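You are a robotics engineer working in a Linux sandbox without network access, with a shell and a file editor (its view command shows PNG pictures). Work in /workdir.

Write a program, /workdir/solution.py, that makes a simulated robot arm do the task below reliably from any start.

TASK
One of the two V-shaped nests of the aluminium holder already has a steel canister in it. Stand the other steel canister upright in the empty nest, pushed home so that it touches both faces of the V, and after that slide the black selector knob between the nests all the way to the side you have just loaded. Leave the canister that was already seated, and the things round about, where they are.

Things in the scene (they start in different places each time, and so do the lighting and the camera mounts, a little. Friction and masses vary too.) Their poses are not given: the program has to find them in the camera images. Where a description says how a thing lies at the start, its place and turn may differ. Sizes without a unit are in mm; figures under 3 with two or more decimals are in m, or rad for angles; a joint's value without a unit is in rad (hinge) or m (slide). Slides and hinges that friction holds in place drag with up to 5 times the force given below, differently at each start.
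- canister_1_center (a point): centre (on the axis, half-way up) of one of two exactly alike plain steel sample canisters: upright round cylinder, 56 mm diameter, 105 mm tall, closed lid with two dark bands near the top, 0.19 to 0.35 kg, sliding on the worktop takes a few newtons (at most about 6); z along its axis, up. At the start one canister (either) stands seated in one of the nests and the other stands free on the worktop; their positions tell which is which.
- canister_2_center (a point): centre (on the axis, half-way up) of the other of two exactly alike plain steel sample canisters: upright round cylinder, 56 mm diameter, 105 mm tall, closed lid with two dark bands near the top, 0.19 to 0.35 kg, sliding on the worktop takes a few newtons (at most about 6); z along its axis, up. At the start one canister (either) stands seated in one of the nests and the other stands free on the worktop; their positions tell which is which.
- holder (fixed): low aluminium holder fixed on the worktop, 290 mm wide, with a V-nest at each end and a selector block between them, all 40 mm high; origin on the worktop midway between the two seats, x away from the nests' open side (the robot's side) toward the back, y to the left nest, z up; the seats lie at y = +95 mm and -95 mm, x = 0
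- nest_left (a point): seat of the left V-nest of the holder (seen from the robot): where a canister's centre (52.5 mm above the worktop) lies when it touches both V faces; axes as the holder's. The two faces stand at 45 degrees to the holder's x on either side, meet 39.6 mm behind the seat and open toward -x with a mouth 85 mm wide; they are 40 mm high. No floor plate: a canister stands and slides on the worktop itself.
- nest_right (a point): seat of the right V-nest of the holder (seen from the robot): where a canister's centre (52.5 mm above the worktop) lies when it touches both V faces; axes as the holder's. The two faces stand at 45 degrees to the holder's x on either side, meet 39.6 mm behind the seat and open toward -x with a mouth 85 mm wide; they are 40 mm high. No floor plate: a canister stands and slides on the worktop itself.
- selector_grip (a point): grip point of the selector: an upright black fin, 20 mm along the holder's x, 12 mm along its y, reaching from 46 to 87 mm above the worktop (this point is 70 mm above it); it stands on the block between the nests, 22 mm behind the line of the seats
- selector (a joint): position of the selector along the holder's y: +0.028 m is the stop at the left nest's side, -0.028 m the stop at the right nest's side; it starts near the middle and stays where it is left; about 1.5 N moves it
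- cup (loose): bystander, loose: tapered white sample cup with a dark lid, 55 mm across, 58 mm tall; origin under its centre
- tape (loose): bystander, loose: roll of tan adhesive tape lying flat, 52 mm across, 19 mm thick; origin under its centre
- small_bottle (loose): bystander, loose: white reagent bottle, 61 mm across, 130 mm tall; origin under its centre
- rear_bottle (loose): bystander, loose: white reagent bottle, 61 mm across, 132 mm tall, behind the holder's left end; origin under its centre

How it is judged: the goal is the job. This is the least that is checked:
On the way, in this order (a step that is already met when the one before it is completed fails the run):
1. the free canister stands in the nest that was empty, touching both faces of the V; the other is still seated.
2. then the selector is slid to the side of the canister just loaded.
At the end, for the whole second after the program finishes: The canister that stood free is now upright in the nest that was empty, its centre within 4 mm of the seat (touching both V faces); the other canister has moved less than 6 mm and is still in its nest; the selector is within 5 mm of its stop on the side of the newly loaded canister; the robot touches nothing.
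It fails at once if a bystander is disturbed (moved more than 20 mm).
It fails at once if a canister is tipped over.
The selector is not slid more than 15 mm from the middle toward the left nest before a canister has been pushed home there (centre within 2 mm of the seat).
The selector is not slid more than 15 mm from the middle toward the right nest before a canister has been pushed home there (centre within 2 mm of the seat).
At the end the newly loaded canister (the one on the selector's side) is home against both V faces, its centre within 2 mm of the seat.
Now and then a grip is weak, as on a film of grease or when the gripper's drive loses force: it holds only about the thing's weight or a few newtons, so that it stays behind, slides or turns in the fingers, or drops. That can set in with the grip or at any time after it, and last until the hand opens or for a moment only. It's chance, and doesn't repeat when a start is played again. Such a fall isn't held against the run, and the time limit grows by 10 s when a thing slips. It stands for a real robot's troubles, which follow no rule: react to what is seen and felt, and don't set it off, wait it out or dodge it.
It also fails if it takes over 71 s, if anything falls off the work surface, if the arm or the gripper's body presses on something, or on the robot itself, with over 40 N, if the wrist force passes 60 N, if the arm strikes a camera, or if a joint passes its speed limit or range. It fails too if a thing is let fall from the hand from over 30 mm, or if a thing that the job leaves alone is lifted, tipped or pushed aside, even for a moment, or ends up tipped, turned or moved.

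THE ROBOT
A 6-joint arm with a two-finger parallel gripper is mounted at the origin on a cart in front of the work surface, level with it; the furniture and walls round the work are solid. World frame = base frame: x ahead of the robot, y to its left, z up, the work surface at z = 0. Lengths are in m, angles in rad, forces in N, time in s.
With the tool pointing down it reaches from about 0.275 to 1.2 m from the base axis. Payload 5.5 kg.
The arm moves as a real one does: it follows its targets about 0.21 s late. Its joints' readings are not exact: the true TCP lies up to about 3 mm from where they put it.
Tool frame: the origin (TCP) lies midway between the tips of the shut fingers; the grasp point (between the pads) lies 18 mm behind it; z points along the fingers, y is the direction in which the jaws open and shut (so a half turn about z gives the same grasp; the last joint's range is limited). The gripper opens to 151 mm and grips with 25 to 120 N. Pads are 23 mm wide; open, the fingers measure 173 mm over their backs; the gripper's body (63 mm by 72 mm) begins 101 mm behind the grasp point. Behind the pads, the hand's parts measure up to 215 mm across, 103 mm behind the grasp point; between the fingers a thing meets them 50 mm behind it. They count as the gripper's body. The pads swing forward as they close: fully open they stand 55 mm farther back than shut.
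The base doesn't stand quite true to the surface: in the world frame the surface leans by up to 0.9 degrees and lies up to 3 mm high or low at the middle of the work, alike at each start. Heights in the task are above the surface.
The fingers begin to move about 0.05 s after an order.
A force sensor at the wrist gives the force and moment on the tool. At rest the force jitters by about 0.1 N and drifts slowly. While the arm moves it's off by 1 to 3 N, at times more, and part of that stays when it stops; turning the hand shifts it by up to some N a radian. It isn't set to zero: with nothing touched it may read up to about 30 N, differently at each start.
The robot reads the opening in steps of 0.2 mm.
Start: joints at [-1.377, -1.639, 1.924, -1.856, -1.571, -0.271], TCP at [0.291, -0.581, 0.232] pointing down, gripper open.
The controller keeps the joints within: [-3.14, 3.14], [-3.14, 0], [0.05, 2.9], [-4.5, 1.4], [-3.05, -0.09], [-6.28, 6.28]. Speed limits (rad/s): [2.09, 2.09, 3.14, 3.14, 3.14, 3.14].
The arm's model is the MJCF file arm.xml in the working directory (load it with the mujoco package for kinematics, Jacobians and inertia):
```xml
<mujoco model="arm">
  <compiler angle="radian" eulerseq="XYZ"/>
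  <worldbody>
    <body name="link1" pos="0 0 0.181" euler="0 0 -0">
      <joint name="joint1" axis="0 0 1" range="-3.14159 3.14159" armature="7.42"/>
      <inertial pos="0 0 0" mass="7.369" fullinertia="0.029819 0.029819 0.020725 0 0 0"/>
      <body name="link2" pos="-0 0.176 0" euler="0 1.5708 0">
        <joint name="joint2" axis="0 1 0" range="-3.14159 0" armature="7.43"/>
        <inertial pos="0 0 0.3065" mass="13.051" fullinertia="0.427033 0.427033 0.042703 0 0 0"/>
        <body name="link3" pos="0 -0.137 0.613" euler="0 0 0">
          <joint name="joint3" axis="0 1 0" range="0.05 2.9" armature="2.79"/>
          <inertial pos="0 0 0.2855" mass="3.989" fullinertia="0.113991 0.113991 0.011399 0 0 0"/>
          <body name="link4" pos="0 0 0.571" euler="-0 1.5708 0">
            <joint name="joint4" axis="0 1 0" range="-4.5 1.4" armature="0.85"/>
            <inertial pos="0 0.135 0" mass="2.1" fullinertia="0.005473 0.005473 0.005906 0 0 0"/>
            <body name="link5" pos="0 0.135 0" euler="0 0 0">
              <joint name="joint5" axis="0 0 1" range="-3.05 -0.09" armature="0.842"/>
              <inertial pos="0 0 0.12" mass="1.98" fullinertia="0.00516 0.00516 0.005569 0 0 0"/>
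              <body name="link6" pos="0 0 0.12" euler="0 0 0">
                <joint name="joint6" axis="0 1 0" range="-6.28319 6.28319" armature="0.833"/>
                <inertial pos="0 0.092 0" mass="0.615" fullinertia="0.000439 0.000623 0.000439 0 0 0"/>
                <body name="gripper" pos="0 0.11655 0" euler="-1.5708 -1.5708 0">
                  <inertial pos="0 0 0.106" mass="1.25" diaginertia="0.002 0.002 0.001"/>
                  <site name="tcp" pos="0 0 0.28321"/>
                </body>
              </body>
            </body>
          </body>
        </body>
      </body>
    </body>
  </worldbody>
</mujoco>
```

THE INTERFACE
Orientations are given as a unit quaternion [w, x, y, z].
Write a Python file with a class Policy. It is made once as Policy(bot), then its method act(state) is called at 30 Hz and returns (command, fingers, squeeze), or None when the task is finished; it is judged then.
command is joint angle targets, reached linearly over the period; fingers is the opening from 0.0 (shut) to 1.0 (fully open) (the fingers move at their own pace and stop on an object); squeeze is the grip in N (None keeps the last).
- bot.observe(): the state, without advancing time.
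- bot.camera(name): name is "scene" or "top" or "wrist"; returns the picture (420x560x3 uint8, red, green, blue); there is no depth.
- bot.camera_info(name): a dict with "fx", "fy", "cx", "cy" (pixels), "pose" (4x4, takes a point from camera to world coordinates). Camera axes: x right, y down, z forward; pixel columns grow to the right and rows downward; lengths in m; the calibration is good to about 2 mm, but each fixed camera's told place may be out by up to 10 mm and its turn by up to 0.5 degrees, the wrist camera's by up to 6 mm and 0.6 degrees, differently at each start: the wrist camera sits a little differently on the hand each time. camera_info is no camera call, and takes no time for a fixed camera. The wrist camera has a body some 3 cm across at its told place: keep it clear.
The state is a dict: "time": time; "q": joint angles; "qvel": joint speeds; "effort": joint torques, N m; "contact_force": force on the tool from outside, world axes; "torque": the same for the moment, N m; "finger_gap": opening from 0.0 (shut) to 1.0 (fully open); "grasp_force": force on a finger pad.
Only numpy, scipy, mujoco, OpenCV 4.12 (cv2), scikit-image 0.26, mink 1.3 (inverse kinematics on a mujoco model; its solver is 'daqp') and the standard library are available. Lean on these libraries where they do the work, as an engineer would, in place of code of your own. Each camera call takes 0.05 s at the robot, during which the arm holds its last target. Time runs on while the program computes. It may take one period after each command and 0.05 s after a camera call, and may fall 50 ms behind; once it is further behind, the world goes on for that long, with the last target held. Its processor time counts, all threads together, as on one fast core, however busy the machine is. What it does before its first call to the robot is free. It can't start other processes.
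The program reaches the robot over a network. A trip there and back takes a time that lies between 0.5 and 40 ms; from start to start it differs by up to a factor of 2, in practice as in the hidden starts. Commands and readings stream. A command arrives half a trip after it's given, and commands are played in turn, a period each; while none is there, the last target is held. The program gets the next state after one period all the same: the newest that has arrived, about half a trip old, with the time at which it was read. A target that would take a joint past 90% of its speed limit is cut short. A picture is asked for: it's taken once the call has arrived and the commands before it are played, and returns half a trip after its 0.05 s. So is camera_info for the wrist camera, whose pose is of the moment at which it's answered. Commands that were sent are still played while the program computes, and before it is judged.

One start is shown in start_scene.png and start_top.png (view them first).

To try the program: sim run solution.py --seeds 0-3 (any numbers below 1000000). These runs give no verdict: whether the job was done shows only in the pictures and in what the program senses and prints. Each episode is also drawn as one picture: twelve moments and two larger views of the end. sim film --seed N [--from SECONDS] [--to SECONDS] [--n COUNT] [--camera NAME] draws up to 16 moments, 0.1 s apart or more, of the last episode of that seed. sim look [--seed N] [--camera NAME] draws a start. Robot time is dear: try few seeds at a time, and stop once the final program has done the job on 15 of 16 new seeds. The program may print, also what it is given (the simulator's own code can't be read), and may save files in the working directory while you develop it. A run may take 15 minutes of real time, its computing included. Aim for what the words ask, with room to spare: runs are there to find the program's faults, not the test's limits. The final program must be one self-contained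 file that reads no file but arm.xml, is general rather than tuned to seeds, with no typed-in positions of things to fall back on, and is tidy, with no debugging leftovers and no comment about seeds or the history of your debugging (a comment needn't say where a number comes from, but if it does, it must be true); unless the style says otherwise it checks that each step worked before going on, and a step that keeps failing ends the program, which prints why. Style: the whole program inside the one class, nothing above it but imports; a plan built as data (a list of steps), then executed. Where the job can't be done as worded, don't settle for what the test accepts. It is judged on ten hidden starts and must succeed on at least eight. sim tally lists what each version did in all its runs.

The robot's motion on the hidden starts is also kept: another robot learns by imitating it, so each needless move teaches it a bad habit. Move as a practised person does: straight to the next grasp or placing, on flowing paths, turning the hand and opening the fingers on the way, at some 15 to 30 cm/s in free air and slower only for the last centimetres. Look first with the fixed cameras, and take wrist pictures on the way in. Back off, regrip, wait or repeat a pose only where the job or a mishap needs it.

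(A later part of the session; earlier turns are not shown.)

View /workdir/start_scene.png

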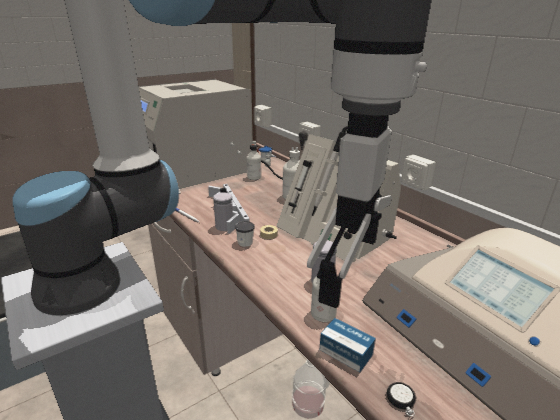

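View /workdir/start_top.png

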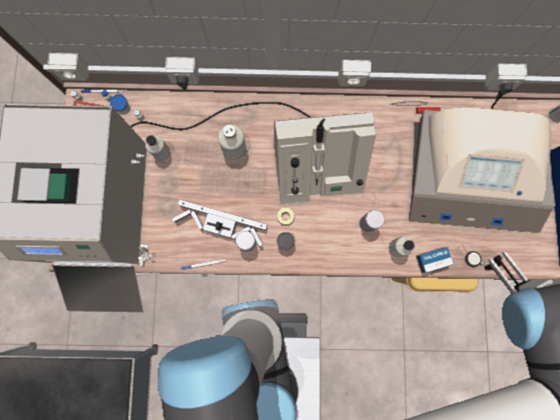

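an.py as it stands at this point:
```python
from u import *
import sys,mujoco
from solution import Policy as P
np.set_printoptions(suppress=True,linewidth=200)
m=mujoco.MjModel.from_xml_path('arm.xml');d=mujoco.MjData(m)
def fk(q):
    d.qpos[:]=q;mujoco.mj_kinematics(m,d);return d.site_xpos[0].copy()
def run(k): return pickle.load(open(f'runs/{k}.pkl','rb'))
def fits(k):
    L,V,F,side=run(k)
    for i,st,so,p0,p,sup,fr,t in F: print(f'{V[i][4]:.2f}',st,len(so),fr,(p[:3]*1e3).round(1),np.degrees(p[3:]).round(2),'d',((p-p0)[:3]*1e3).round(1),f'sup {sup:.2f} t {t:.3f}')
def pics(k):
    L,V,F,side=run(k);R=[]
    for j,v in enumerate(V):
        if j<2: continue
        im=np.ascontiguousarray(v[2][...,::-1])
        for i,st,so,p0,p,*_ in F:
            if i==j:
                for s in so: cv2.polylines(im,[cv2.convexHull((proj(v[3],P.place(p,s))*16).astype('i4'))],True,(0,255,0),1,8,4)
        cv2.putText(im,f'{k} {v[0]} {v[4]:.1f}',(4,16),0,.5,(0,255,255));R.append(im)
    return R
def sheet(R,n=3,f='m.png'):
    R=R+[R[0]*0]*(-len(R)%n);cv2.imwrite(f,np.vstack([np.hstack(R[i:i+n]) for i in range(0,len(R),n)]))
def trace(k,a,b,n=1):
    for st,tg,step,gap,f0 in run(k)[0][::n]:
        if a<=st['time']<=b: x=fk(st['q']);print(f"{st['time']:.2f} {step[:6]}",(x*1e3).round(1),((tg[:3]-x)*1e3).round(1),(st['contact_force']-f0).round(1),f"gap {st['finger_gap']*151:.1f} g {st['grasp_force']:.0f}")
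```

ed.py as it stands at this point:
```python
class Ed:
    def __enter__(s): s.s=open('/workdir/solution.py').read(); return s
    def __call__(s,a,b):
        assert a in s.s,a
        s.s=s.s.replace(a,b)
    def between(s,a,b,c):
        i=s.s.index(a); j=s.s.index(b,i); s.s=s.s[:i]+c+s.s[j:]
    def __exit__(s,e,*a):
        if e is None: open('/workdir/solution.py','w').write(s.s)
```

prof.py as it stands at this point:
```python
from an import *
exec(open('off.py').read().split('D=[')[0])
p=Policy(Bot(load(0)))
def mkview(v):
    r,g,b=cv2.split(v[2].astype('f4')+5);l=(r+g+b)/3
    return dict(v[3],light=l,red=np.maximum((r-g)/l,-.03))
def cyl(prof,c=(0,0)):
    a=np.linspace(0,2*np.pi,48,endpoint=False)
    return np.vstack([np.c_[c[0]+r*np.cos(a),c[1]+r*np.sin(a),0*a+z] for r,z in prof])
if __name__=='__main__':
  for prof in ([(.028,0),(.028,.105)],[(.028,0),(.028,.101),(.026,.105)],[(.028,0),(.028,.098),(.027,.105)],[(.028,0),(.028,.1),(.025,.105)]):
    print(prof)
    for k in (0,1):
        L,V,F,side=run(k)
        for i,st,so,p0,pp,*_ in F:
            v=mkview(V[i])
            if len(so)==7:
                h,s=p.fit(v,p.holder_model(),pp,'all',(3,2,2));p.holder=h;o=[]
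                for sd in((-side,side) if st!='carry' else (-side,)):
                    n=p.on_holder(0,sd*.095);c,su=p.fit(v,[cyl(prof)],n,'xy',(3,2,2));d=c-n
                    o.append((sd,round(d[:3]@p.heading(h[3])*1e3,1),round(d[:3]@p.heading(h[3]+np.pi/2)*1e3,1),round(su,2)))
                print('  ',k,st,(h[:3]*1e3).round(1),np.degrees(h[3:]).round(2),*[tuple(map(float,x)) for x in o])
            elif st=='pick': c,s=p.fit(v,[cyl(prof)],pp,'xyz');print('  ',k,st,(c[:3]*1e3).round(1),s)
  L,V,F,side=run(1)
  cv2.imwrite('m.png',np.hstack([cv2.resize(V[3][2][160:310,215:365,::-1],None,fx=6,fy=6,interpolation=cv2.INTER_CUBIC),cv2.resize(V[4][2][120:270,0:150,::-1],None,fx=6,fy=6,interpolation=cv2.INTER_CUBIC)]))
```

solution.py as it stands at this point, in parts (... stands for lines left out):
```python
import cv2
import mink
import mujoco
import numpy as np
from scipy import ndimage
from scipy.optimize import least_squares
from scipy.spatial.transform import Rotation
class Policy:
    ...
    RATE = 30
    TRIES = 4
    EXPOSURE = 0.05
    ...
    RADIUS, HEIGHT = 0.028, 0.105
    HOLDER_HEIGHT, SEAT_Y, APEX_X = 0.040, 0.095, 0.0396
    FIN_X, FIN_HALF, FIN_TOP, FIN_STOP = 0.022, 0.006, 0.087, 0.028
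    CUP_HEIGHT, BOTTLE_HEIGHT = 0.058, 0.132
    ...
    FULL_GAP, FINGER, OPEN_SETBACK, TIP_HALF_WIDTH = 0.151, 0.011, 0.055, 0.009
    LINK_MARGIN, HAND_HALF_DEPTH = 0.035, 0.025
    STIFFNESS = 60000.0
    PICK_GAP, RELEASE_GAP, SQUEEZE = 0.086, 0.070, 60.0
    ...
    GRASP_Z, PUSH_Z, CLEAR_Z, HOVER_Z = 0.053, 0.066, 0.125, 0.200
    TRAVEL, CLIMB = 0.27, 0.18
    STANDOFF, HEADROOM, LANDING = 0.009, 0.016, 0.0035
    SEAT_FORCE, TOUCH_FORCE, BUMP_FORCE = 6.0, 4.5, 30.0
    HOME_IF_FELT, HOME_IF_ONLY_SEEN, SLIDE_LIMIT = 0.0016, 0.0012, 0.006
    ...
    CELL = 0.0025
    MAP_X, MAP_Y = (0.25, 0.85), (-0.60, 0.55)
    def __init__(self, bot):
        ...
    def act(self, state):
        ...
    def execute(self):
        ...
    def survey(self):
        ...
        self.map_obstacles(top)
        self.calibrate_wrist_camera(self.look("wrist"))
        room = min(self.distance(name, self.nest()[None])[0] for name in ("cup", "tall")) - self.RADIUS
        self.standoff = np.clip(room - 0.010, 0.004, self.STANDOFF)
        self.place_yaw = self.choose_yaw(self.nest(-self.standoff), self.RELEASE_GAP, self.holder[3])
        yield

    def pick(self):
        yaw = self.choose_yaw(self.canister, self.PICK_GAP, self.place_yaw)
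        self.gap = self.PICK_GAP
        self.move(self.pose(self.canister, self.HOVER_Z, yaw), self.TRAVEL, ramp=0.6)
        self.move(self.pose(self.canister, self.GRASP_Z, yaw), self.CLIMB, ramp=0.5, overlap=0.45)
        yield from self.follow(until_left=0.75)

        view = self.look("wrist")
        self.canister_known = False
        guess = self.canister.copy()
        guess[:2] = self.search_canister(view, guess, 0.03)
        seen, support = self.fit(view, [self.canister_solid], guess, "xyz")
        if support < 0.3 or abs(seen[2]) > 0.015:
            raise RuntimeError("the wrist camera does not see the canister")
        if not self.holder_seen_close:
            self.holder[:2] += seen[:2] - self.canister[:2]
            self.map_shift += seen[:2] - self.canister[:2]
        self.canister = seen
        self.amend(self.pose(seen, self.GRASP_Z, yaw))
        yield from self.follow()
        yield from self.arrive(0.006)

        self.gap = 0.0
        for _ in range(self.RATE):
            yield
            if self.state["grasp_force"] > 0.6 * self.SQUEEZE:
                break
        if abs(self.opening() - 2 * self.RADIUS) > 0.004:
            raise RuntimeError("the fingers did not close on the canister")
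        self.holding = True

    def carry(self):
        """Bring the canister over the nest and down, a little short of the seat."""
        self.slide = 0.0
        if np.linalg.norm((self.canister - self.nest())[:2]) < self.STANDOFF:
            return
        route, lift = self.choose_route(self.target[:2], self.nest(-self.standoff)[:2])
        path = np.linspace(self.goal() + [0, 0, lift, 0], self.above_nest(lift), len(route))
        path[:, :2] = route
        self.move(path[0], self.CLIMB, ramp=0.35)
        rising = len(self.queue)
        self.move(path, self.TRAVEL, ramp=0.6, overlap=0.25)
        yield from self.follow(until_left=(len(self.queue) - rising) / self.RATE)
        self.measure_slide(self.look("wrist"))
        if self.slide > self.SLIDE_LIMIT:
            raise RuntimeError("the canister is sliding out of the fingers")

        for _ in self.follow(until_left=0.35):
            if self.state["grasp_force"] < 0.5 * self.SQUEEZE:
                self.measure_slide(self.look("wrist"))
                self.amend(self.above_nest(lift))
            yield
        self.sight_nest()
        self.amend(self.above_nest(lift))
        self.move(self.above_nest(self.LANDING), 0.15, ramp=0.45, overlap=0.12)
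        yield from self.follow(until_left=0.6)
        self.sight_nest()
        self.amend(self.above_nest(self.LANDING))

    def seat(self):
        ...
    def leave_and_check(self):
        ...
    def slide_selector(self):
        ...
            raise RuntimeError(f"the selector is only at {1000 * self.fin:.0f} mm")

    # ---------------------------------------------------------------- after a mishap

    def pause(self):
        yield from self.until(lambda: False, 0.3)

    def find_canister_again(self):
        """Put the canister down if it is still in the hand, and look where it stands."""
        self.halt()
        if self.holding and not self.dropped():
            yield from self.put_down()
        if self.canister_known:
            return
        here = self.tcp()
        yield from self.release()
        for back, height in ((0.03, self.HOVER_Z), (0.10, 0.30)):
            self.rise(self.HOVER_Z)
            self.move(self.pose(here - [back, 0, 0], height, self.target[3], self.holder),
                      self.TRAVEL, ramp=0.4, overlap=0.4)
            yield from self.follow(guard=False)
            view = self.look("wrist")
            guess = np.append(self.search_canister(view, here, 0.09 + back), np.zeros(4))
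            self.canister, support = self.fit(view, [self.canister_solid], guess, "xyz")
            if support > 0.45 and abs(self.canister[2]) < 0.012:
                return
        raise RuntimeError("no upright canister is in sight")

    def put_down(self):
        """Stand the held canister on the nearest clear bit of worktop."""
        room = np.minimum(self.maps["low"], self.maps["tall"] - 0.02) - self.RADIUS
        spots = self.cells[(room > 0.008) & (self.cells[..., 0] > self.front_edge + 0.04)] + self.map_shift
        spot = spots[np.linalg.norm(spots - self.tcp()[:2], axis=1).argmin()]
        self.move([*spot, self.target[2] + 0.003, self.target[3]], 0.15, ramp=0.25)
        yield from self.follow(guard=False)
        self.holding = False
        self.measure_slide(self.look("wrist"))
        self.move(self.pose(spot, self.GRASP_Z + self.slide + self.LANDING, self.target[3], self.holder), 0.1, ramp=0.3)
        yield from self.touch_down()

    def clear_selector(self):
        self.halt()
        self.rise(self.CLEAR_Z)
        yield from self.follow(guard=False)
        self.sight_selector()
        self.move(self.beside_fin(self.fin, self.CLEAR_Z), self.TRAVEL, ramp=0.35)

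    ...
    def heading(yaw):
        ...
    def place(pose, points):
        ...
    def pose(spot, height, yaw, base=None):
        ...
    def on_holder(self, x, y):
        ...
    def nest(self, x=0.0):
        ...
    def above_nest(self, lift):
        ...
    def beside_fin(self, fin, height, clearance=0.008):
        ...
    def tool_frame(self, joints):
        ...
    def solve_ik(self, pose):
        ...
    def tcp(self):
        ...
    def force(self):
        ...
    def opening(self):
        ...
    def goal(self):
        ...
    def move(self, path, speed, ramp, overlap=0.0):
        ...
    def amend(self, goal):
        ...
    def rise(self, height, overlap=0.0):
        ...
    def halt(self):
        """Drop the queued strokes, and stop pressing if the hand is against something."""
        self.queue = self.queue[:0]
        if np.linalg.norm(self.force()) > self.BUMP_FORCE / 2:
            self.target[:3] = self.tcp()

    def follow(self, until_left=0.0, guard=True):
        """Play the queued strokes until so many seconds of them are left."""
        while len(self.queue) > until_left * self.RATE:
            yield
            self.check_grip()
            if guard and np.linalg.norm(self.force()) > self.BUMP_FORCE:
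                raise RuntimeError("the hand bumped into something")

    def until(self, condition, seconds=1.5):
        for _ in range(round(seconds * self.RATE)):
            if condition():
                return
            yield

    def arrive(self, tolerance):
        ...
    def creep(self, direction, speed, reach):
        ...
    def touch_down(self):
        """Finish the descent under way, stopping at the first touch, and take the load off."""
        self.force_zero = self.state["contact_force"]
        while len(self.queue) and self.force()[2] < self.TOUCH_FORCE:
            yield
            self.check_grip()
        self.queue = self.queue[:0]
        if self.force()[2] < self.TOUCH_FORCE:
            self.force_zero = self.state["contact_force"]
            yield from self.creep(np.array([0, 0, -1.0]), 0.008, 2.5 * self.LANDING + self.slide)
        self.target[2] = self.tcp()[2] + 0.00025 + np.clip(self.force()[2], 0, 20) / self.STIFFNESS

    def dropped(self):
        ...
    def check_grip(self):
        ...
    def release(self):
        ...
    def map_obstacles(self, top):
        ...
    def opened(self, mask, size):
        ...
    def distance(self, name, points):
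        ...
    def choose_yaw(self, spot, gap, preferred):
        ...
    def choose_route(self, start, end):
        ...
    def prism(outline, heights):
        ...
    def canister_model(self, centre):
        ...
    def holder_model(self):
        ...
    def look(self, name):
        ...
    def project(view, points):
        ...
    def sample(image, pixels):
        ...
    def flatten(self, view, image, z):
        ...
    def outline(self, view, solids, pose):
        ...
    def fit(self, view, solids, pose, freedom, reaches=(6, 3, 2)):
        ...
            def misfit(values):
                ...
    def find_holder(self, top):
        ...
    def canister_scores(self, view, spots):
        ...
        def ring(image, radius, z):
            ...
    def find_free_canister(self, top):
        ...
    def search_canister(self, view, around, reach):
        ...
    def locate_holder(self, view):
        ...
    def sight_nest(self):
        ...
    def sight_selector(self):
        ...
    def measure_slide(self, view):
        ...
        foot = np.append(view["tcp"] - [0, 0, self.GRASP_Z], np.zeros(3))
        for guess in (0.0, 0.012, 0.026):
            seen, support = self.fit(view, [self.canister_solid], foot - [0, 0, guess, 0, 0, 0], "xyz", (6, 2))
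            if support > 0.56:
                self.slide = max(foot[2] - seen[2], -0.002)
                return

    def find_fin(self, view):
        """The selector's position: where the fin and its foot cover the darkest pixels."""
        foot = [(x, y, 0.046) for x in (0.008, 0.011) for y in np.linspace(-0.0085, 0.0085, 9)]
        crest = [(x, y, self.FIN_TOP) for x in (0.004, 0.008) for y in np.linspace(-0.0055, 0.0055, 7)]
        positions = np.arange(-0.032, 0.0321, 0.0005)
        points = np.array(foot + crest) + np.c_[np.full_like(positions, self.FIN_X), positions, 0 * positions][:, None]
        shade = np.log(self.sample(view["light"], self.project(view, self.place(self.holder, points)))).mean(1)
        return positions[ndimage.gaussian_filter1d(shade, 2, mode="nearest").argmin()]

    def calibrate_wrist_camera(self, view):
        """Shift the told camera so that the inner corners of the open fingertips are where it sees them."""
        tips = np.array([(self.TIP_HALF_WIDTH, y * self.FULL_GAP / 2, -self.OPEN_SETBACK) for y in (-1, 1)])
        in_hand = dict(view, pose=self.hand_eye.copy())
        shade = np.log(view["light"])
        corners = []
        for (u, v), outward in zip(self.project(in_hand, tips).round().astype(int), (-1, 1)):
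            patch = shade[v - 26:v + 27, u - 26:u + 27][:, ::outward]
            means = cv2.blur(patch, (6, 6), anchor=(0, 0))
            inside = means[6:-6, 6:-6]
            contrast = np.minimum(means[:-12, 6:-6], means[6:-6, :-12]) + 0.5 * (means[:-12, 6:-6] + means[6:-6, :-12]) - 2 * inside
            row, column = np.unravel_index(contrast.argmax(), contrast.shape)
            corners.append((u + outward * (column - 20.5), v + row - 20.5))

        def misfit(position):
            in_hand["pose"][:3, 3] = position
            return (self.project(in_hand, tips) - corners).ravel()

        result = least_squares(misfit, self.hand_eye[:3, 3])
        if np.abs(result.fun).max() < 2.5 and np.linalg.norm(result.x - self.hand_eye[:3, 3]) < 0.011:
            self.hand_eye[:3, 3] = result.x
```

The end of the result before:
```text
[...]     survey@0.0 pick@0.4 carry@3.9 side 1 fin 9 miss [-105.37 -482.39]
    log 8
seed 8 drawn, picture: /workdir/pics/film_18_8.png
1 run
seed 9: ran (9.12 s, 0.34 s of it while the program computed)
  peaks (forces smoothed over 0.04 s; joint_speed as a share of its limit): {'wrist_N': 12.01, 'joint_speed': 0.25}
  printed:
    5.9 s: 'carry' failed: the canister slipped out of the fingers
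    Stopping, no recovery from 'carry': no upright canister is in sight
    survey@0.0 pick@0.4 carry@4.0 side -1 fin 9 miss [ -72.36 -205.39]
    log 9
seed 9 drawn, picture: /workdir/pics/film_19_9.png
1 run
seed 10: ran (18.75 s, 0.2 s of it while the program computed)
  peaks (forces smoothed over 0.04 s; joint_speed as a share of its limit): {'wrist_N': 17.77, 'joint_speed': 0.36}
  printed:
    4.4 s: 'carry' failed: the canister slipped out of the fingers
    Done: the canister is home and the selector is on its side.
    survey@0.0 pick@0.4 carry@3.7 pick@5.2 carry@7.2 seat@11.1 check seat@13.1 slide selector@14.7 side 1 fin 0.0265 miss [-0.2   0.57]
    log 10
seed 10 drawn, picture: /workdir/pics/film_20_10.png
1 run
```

```bash
cd /workdir; python -c "
from an import *
sheet(pics(8)+pics(9)+pics(10)[:4],4)
for k in(8,9,10): fits(k)
trace(8,4.3,5.3);print();trace(9,5.2,6.2);print();trace(10,3.7,4.9)"; sim film --seed 9 --from 5.3 --to 6.8 --n 16 --camera scene
```

View /workdir/m.png

```text
0.09 survey 6 level [535.7 165.6   0. ] [1.43 0.   0.  ] d [5.7 0.6 0. ] sup 0.69 t 0.016
0.09 survey 1 xy [ 427.9 -221.8    0. ] [0. 0. 0.] d [0.4 0.7 0. ] sup 0.88 t 0.004
2.82 pick 1 xyz [ 426.2 -213.4    1.9] [0. 0. 0.] d [1.3 2.4 1.9] sup 0.95 t 0.008
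4.62 carry 1 xyz [ 425.9 -213.9   48.5] [0. 0. 0.] d [-1.1 -1.2  3.7] sup 0.30 t 0.016
4.62 carry 1 xyz [ 426.5 -214.1   21.1] [0. 0. 0.] d [ -0.5  -1.5 -11.7] sup 0.28 t 0.014
4.62 carry 1 xyz [ 426.1 -213.8    2.5] [0. 0. 0.] d [ -0.8  -1.1 -16.3] sup 0.89 t 0.014
0.08 survey 6 level [579.2 174.4   0. ] [7.67 0.   0.  ] d [ 4.2 -0.6  0. ] sup 0.58 t 0.015
0.08 survey 1 xy [ 472.2 -218.3    0. ] [0. 0. 0.] d [-0.3 -0.8  0. ] sup 1.00 t 0.004
2.94 pick 1 xyz [ 460.7 -217.8    3. ] [0. 0. 0.] d [3.5 0.5 3. ] sup 0.94 t 0.012
4.84 carry 1 xyz [ 459.8 -217.2   62.5] [0. 0. 0.] d [-1.1 -0.3 -0.6] sup 0.79 t 0.007
5.51 carry 1 xyz [ 469.5 -117.9   72.1] [0. 0. 0.] d [-1.4  0.1 -3.9] sup 0.74 t 0.016
5.60 carry 1 xyz [474.2 -95.9  48.6] [0. 0. 0.] d [ -1.3  -0.6 -27.2] sup 0.20 t 0.007
5.60 carry 1 xyz [474.4 -95.9  49.5] [0. 0. 0.] d [ -1.   -0.6 -14.3] sup 0.21 t 0.007
5.60 carry 1 xyz [475.1 -95.9   3.1] [0. 0. 0.] d [ -0.4  -0.6 -46.7] sup 0.77 t 0.004
5.70 carry 1 xyz [475.9 -77.   67.8] [0. 0. 0.] d [-2.4 -0.5 -7.9] sup 0.08 t 0.007
5.70 carry 1 xyz [478.  -75.6  53.4] [0. 0. 0.] d [ -0.2   0.9 -10.3] sup 0.12 t 0.004
5.70 carry 1 xyz [481.6 -75.6  48.5] [0. 0. 0.] d [ 3.3  0.9 -1.2] sup 0.22 t 0.008
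5.80 carry 1 xyz [477.4 -64.1  72.6] [0. 0. 0.] d [-2.4 -1.2 -3. ] sup 0.09 t 0.011
5.80 carry 1 xyz [477.6 -63.7  60.1] [0. 0. 0.] d [-2.2 -0.9 -3.5] sup 0.10 t 0.012
5.80 carry 1 xyz [479.5 -63.   52.9] [0. 0. 0.] d [-0.2 -0.2  3.2] sup 0.09 t 0.007
5.90 carry 1 xyz [480.4 -51.9  75.9] [0. 0. 0.] d [0. 0. 0.] sup 0.00 t 0.000
5.90 carry 1 xyz [482.  -52.4  60.7] [0. 0. 0.] d [ 1.6 -0.5 -3.3] sup 0.09 t 0.004
5.90 carry 1 xyz [479.9 -52.5  53.8] [0. 0. 0.] d [-0.5 -0.6  3.9] sup 0.09 t 0.008
6.80 carry 1 xyz [ 533.8 -147.4  -17.1] [0. 0. 0.] d [ -1.   -7.7 -17.1] sup 0.21 t 0.011
7.69 carry 1 xyz [ 508.1 -124.6  -21.4] [0. 0. 0.] d [ -1.7  -4.9 -21.4] sup 0.25 t 0.008
0.10 survey 6 level [563.7 188.3   0. ] [-13.95   0.     0.  ] d [3.7 3.3 0. ] sup 0.68 t 0.016
0.10 survey 1 xy [ 474.5 -291.     0. ] [0. 0. 0.] d [-0.5 -1.   0. ] sup 1.00 t 0.004
2.57 pick 1 xyz [ 473.8 -290.1    3.7] [0. 0. 0.] d [-3.6  0.9  3.7] sup 1.00 t 0.011
5.23 carry 1 xyz [ 474.5 -288.4    3.6] [0. 0. 0.] d [0.5 1.7 3.6] sup 1.00 t 0.012
6.10 pick 1 xyz [ 473.9 -288.3    3.1] [0. 0. 0.] d [-0.6  3.1 -0.5] sup 1.00 t 0.012
8.01 carry 1 xyz [ 473.6 -287.3   64.1] [0. 0. 0.] d [0.1 0.  0.2] sup 0.74 t 0.004
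10.51 carry 7 all [558.8 186.7  -1.4] [-14.23  -0.85  -0.03] d [-3.7 -2.6 -1.4] sup 0.71 t 0.024
10.51 carry 1 xyz [525.9 235.8  75.1] [0. 0. 0.] d [ 0.2 -0.   0.1] sup 0.78 t 0.008
11.11 carry 7 all [558.4 186.8  -1.7] [-14.21  -0.75  -0.13] d [-0.4  0.1 -0.3] sup 0.68 t 0.017
11.11 carry 1 xyz [572.9 280.2  69.5] [0. 0. 0.] d [ 0.2 -0.1  0.2] sup 0.79 t 0.004
14.71 check seat 7 all [559.2 187.5  -0.6] [-14.15  -0.34  -0.12] d [0.8 0.7 1.1] sup 0.60 t 0.020
14.71 check seat 1 xy [581.8 279.7  -0.8] [-14.15  -0.34  -0.12] d [-0.7  0.1  0. ] sup 0.58 t 0.004
17.44 slide selector 7 all [558.8 187.   -1. ] [-14.12  -0.3   -0.3 ] d [-0.4 -0.5 -0.4] sup 0.59 t 0.016
4.32 carry [ 426.1 -213.2   66. ] [ 0.2 -0.  35. ] [ 1.1 -0.1 -1.2] gap 58.0 g 0
4.35 carry [ 426.1 -213.2   69.9] [ 0.3  0.3 35. ] [ 0.5  0.4 -1.1] gap 58.0 g 0
4.38 carry [ 426.2 -213.3   74.2] [ 0.5  1.1 33.5] [ 0.6  1.2 -0.9] gap 58.0 g 0
4.42 carry [ 426.3 -213.4   78.7] [ 0.8  2.2 30.8] [ 1.   0.2 -0.3] gap 58.0 g 0
4.45 carry [ 426.4 -213.4   83.4] [ 1.3  4.  27. ] [ 1.4 -0.4  0.2] gap 58.0 g 0
4.48 carry [ 426.5 -213.4   88. ] [ 2.1  6.5 22.8] [ 0.7 -0.7  0.3] gap 58.0 g 0
4.52 carry [ 426.6 -213.3   92.3] [ 3.2  9.7 18.5] [ 0.6 -0.4  0.7] gap 58.0 g 0
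4.55 carry [ 426.8 -213.    96.3] [ 3.   9.3 14.6] [ 0.4 -0.1  1.1] gap 58.0 g 0
4.65 carry [ 427.9 -210.3  104.6] [1.8 6.  6.5] [1.  0.1 0.9] gap 58.0 g 0
4.68 carry [ 428.3 -208.9  106.3] [1.2 3.7 5.2] [1.1 0.6 0.6] gap 58.0 g 0
4.72 carry [ 428.7 -207.7  107.5] [0.5 1.  4.5] [0.9 0.3 0.2] gap 58.0 g 0
4.75 carry [ 429.  -206.8  108.4] [-0.1 -1.7  4.3] [ 1.3  0.6 -0.1] gap 58.0 g 0
4.78 carry [ 429.2 -206.1  109.1] [-0.6 -3.9  4.1] [ 1.2  0.7 -0.4] gap 54.3 g 0
4.82 carry [ 429.3 -205.7  109.7] [-0.7 -4.2  3.6] [ 1.2  1.  -0.2] gap 49.1 g 0

5.21 carry [ 460.8 -177.6  129.2] [ 9.1 60.6 -0.2] [-0.2 -0.9 -2.1] gap 54.3 g 63
5.24 carry [ 461.4 -170.4  129.2] [10.6 62.  -0.2] [-0.4 -0.7 -2.5] gap 54.3 g 63
5.28 carry [ 462.4 -162.8  129.2] [11.8 63.  -0.3] [-0.3 -0.7 -2.7] gap 54.3 g 63
5.31 carry [ 463.5 -155.   129.1] [12.5 63.8 -0.3] [ 0.1 -0.6 -4.1] gap 54.3 g 63
5.34 carry [ 464.9 -147.   129.1] [12.7 64.5 -0.4] [ 0.3 -0.7 -2.7] gap 54.3 g 63
5.38 carry [ 466.5 -138.8  129. ] [12.4 65.1 -0.4] [-0.4  0.2 -2.6] gap 54.3 g 63
5.41 carry [ 468.2 -130.6  129. ] [11.5 65.7 -0.4] [ 0.9 -0.2 -2. ] gap 54.3 g 63
5.44 carry [ 470.  -122.2  128.9] [10.4 66.2 -0.4] [-0.1  0.5 -1. ] gap 57.4 g 0
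5.54 carry [475.2 -97.  128.9] [ 5.6 49.8 -0. ] [0.9 2.1 0.8] gap 58.0 g 0
5.63 carry [478.  -79.  128.7] [ 3.  40.6  1. ] [ 0.1  1.4 -0. ] gap 58.0 g 0
5.73 carry [479.6 -64.7 128.7] [ 1.5 35.2  2.7] [ 0.3 -0.2 -0. ] gap 58.0 g 0
5.83 carry [480.4 -53.6 128.9] [ 1.  32.9  5.2] [-0.1  0.8 -0.5] gap 58.0 g 0
5.93 carry [480.8 -43.8 129.5] [ 0.6 23.1  4.6] [-0.4  0.7  0.1] gap 49.1 g 0
5.97 carry [480.9 -40.7 129.9] [ 0.5 20.   4.7] [-0.2  1.6 -0.2] gap 43.7 g 0
6.00 carry [481.  -37.7 130.3] [ 0.4 17.1  5.3] [ 0.  -0.7 -0.5] gap 38.6 g 0
6.03 carry [481.  -34.6 130.9] [ 0.3 13.9  6.6] [ 0.5  0.8 -0.2] gap 42.3 g 0
6.07 carry [481.1 -31.6 131.5] [ 0.2 10.9  9. ] [ 0.5  0.7 -0.3] gap 47.5 g 0
6.10 carry [481.2 -29.  132.2] [ 0.2  8.3 12.4] [ 0.1  1.2 -0.3] gap 52.9 g 0
6.13 carry [481.2 -26.9 132.9] [ 0.1  6.3 16.6] [ 0.   1.3 -0.7] gap 58.2 g 0
6.17 carry [481.2 -25.3 133.8] [ 0.1  4.6 21.3] [ 0.2  0.9 -0.7] gap 63.4 g 0
6.20 carry [481.2 -24.  135.1] [ 0.1  3.4 26. ] [-0.3  1.2 -1.5] gap 68.6 g 0

3.70 carry [ 474.3 -290.6   57.5] [-0.5  0.5 -0.4] [-1.   1.7 12.1] gap 54.3 g 64
3.73 carry [ 474.3 -290.6   57.5] [-0.5  0.5  0.6] [-1.4  2.5 12.9] gap 54.3 g 64
3.77 carry [ 474.3 -290.6   57.5] [-0.5  0.5  2.4] [-1.7  2.6 13.7] gap 54.3 g 64
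3.80 carry [ 474.3 -290.6   57.5] [-0.5  0.5  5.3] [-1.5  2.2 12.7] gap 54.3 g 64
3.83 carry [ 474.3 -290.6   57.5] [-0.4  0.5  9.2] [ 1.3 -1.1  3.8] gap 54.3 g 64
3.87 carry [ 474.2 -290.4   57.5] [-0.3  0.4 13.8] [ 0.4 -1.3 -0.7] gap 54.3 g 63
3.90 carry [ 473.9 -290.1   57.7] [-0.   0.1 19. ] [-0.3 -0.1 -2.8] gap 55.3 g 20
3.93 carry [ 473.7 -289.9   58.4] [ 0.1 -0.2 23.9] [ 0.3 -0.3 -1.8] gap 55.8 g 9
3.97 carry [ 473.6 -289.9   59.8] [ 0.2 -0.2 28.2] [ 0.2 -0.3 -1.9] gap 55.8 g 8
4.00 carry [ 473.6 -289.9   61.8] [ 0.2 -0.2 31.8] [ 0.2 -0.  -2.3] gap 55.8 g 7
4.03 carry [ 473.6 -289.9   64.6] [ 0.2 -0.2 34.8] [ 0.  -0.1 -2.2] gap 55.8 g 7
4.07 carry [ 473.6 -289.9   67.9] [ 0.2 -0.2 37.1] [ 0.1  0.1 -2.1] gap 55.8 g 7
4.10 carry [ 473.7 -289.9   71.8] [ 0.2 -0.2 38.8] [ 0.5  1.  -2. ] gap 55.8 g 6
4.13 carry [ 473.7 -290.    76.2] [ 0.1 -0.1 39.8] [ 0.6  1.1 -1.9] gap 55.8 g 5
4.17 carry [ 473.8 -290.    80.9] [-0.   0.1 39.8] [ 0.3  0.8 -0.4] gap 55.8 g 5
4.20 carry [ 473.8 -290.1   85.8] [-0.2  0.4 38.7] [ 0.1  1.1 -0.7] gap 55.8 g 4
4.23 carry [ 473.9 -290.1   91. ] [-0.6  1.1 36.4] [-0.1  0.8 -0.7] gap 55.8 g 3
4.27 carry [ 474.  -290.2   96.2] [-1.2  2.2 33. ] [ 0.1  1.2 -0.4] gap 55.5 g 5
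4.30 carry [ 474.  -290.2  101.4] [-2.2  3.9 28.7] [-0.4  0.7  0.4] gap 55.3 g 6
4.33 carry [ 474.  -290.2  106.5] [-3.4  6.3 24.1] [-0.6 -1.3  0.9] gap 50.2 g 0
4.37 carry [ 474.  -290.1  111.2] [-3.4  6.2 19.5] [-0.1 -0.7  0. ] gap 41.9 g 0
4.40 carry [ 473.9 -289.9  115.3] [-3.3  5.9 15.7] [ 0.1 -0.7  1.1] gap 33.4 g 0
4.43 carry [ 473.6 -289.3  118.9] [-3.   5.4 13.1] [ 0.4 -1.5  0.9] gap 24.9 g 0
4.47 carry [ 473.1 -288.5  121.8] [-2.5  4.5 12. ] [-0.3 -1.1  1.3] gap 28.8 g 0
4.50 carry [ 472.7 -287.6  124.1] [-2.1  3.7 12.7] [-0.8 -0.5  0.8] gap 34.0 g 0
4.53 carry [ 472.2 -286.8  125.9] [-1.6  2.8 14.8] [-0.6 -0.5  0.6] gap 39.2 g 0
4.57 carry [ 471.8 -286.1  127.4] [-1.2  2.1 18.1] [-0.3 -0.6  0.2] gap 44.6 g 0
4.60 carry [ 471.5 -285.5  128.9] [-0.9  1.6 22. ] [ 0.3 -0.8 -0.4] gap 50.0 g 0
4.63 carry [ 471.2 -285.1  130.5] [-0.6  1.1 26.1] [-0.2 -0.4 -0.5] gap 55.3 g 0
4.67 carry [ 471.  -284.7  132.4] [-0.5  0.7 30. ] [-0.3 -0.6 -1.1] gap 60.5 g 0
4.70 carry [ 470.8 -284.4  134.9] [-0.6  0.4 33.3] [-0.5 -0.7 -1.3] gap 65.9 g 0
4.73 carry [ 470.7 -284.3  137.9] [-1.2  0.1 36. ] [ 0.1 -0.5 -1.3] gap 69.4 g 0
4.77 carry [ 470.7 -284.2  141.5] [-2.6 -0.4 38.1] [-0.5  0.3 -1.3] gap 69.9 g 0
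4.80 carry [ 470.6 -284.1  145.7] [-4.8 -1.  39.4] [ 0.  -0.4 -0.6] gap 70.1 g 0
4.83 carry [ 470.5 -284.2  150.2] [-7.7 -1.6 39.7] [ 0.7 -0.2  0.4] gap 70.1 g 0
4.87 carry [ 470.4 -284.2  155.1] [-11.2  -2.4  38.7] [ 0.8  0.7 -0.4] gap 70.1 g 0
4.90 carry [ 470.  -284.3  160.2] [-14.6  -3.2  36.5] [-0.3  0.6 -0.2] gap 70.1 g 0
picture: /workdir/pics/part_0_9.png
```

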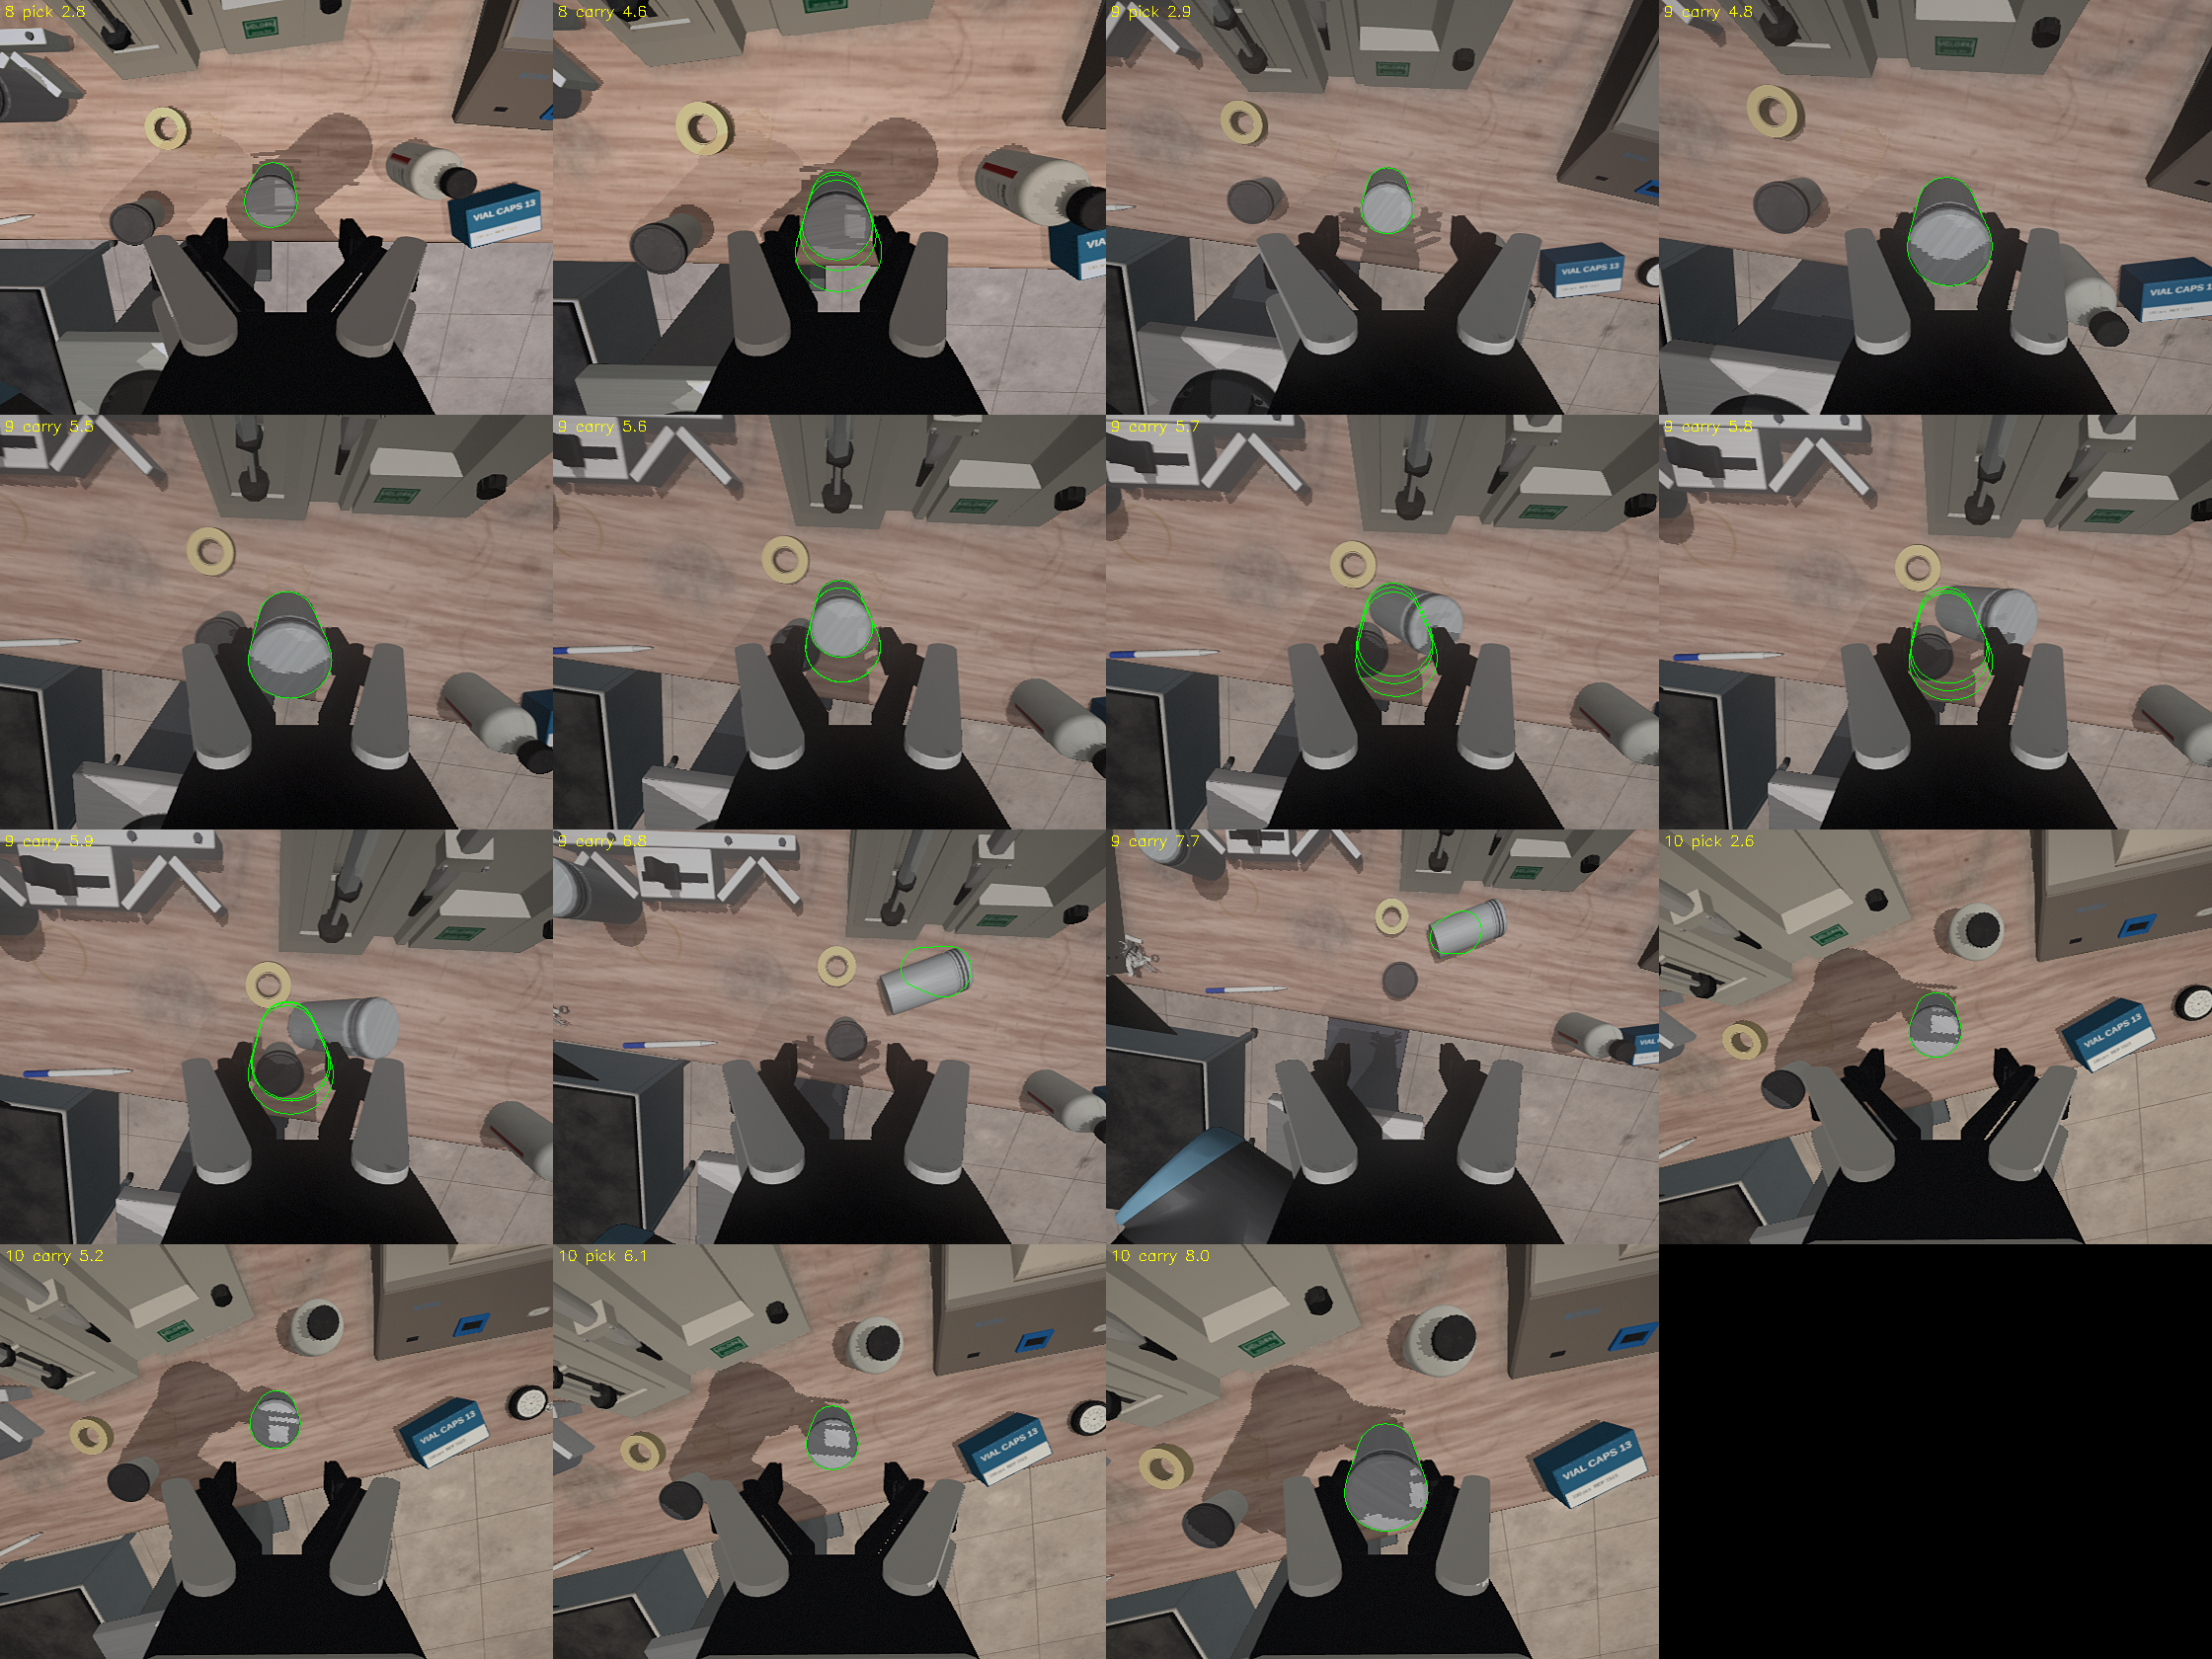

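```bash
cd /workdir; python - <<'E'
from ed import Ed
with Ed() as r:
    r.between("    def pick(self)","        view = self.look(\"wrist\")",'''    def pick(self):
        """Reach for the canister, correct the aim from a wrist picture on the way down, and grip."""
        self.gap = self.PICK_GAP
        yaw = self.target[3]
        if np.linalg.norm((self.goal() - self.canister[:4])[:2]) > 0.005:
            yaw = self.choose_yaw(self.canister, self.PICK_GAP, self.place_yaw)
            self.move(self.pose(self.canister, self.HOVER_Z, yaw), self.TRAVEL, ramp=0.6)
        self.move(self.pose(self.canister, self.GRASP_Z, yaw), self.CLIMB, ramp=0.5, overlap=0.45)
        yield from self.follow(until_left=0.75)
        yield from self.until(lambda: self.opening() > self.RELEASE_GAP)

''')
    r.between("        yield from self.follow(until_left=(len(self.queue) - rising)","        self.sight_nest()",'''        yield from self.haul(lift, until_left=(len(self.queue) - rising) / self.RATE)
        self.measure_slide(self.look("wrist"))
        if self.slide > self.SLIDE_LIMIT:
            raise RuntimeError("the canister is sliding out of the fingers")

        yield from self.haul(lift, until_left=0.35)
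''')
    r('''    def until(self''','''    def haul(self, lift, until_left):
        """Follow the strokes with an eye on the grip force; after a brief dip, make up for any slide."""
        slack = 0
        for _ in self.follow(until_left):
            yield
            if self.state["grasp_force"] < 0.5 * self.SQUEEZE:
                slack += 1
                if slack > 3:
                    raise RuntimeError("the grip has gone slack")
            elif slack:
                slack = 0
                self.measure_slide(self.look("wrist"))
                self.amend(self.above_nest(lift))

    def until(self''')
    r.between("    def find_canister_again(","        here = self.tcp()",'''    def find_canister_again(self):
        """Put the canister down if it is still in the hand; if it is lost, look where it stands."""
        self.halt()
        if self.holding and not self.dropped():
            try:
                yield from self.put_down()
            except RuntimeError as fault:
                print(f"While putting it down, {fault}")
                self.halt()
        if self.canister_known:
            return
''')
    r.between("        spot = spots[np.linalg.norm(spots - self.tcp()","    def clear_selector",'''        spot = spots[np.linalg.norm(spots - self.target[:2], axis=1).argmin()]
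        if np.linalg.norm(spot - self.target[:2]) < 2 * self.CELL:
            spot = self.target[:2]
        else:
            self.move([*spot, self.target[2] + 0.003, self.target[3]], 0.2, ramp=0.25)
            yield from self.follow(guard=False)
        self.measure_slide(self.look("wrist"))
        foot = np.array([*spot, max(self.holder[2], self.canister[2]), 0, 0, 0])
        self.move(self.pose(foot, self.GRASP_Z + self.slide + self.LANDING, self.target[3]), 0.1, ramp=0.3)
        yield from self.touch_down()
        yield from self.release()
        self.canister, self.canister_known = foot, True

''')
    r('''        self.queue = self.queue[:0]
        if np.linalg.norm(self.force()) >''','''        self.queue = self.queue[:0]
        self.target[2] = max(self.target[2], self.tcp()[2])
        if np.linalg.norm(self.force()) >''')
    r.between("    def find_fin(","    def calibrate_wrist",'''    def find_fin(self, view):
        """The selector's position: where its black foot shows against the block, behind the slot."""
        positions = np.arange(-0.031, 0.0311, 0.0005)

        def shade(offsets):
            strip = np.array([(self.FIN_X + x, y, 0.046) for x in (0.009, 0.011) for y in offsets])
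            points = strip + positions[:, None, None] * [0, 1, 0]
            return np.log(self.sample(view["light"], self.project(view, self.place(self.holder, points)))).mean(1)

        return positions[np.argmax(shade([-0.011, -0.0098, 0.0098, 0.011]) - 2 * shade(np.linspace(-0.008, 0.008, 9)))]

''')
E
python - <<'E'
from prof import *
for k in list(range(0,8))+[10]:
    L,V,F,side=run(k);f=[]
    for i,st,so,p0,pp,*_ in F:
        if len(so)==7 and st in('check seat','slide selector'): p.holder=pp; f.append(round(p.find_fin(mkview(V[i]))*1e3,1))
    print(k,*f)
E
cat > inj_tail.py <<'E'

Dbg=Policy
class Policy(Dbg):
    def act(s,st):
        on=hasattr(s,'t0') and AT<st['time']-s.t0<AT+DUR
        if on and MODE=='fake': st=dict(st,grasp_force=5.)
        o=super().act(st)
        if not hasattr(s,'t0') and s.step=='carry': s.t0=st['time']
        if o and on and MODE=='open': return o[0],0.385,o[2]
        return o
E
cat > inj.sh <<'E'
(cat solution.py dbg_tail.py inj_tail.py; echo "AT,DUR,MODE=$2,$3,'$4'") > inj.py; sim run inj.py --seeds $1
E
sh inj.sh 8 0.0 0.75 open; sh inj.sh 9 1.3 0.25 fake; sh inj.sh 11 0.15 0.3 fake; sh inj.sh 4 2.0 0.15 open
```

```text
0 4.5 27.5
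1 -3.5 -3.5 -27.5
2 4.5 -27.5
3 9.5 27.5
4 -9.5 27.5
5 -2.0 -28.0
6 7.0 -28.0
7 0.0 28.0
10 6.5 28.0
seed 8: ran (17.72 s, 0.22 s of it while the program computed)
  peaks (forces smoothed over 0.04 s; joint_speed as a share of its limit): {'wrist_N': 25.48, 'joint_speed': 0.29}
  printed:
    4.1 s: 'carry' failed: the grip has gone slack
    Done: the canister is home and the selector is on its side.
    survey@0.0 pick@0.4 carry@3.9 pick@4.9 carry@5.8 seat@8.9 check seat@11.7 slide selector@13.3 side 1 fin 0.0275 miss [-0.04 -0.19]
    log 11
seed 8 drawn, picture: /workdir/pics/film_21_8.png
1 run
seed 9: ran (18.37 s, 0.23 s of it while the program computed)
  peaks (forces smoothed over 0.04 s; joint_speed as a share of its limit): {'wrist_N': 15.53, 'joint_speed': 0.27}
  printed:
    4.4 s: 'carry' failed: the grip has gone slack
    Done: the canister is home and the selector is on its side.
    survey@0.0 pick@0.4 carry@4.0 pick@7.3 carry@8.1 seat@10.9 check seat@12.6 slide selector@14.2 side -1 fin -0.0275 miss [-0.68 -0.2 ]
    log 12
seed 9 drawn, picture: /workdir/pics/film_22_9.png
1 run
seed 11: ran (18.19 s, 0.21 s of it while the program computed)
  peaks (forces smoothed over 0.04 s; joint_speed as a share of its limit): {'wrist_N': 14.49, 'joint_speed': 0.41}
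  printed:
    3.5 s: 'carry' failed: the grip has gone slack
    Done: the canister is home and the selector is on its side.
    survey@0.0 pick@0.4 carry@3.3 pick@4.8 carry@5.7 seat@9.5 check seat@11.7 slide selector@13.6 side 1 fin 0.0275 miss [-0.25 -0.17]
    log 13
seed 11 drawn, picture: /workdir/pics/film_23_11.png
1 run
seed 4: ran (9.55 s, 0.33 s of it while the program computed)
  peaks (forces smoothed over 0.04 s; joint_speed as a share of its limit): {'wrist_N': 13.94, 'joint_speed': 0.29}
  printed:
    6.2 s: 'carry' failed: the grip has gone slack
    While putting it down, the canister slipped out of the fingers
    Stopping, no recovery from 'carry': no upright canister is in sight
    survey@0.0 pick@0.4 carry@4.0 side 1 fin 9 miss [-112.88  -50.54]
    log 14
seed 4 drawn, picture: /workdir/pics/film_24_4.png
1 run
```

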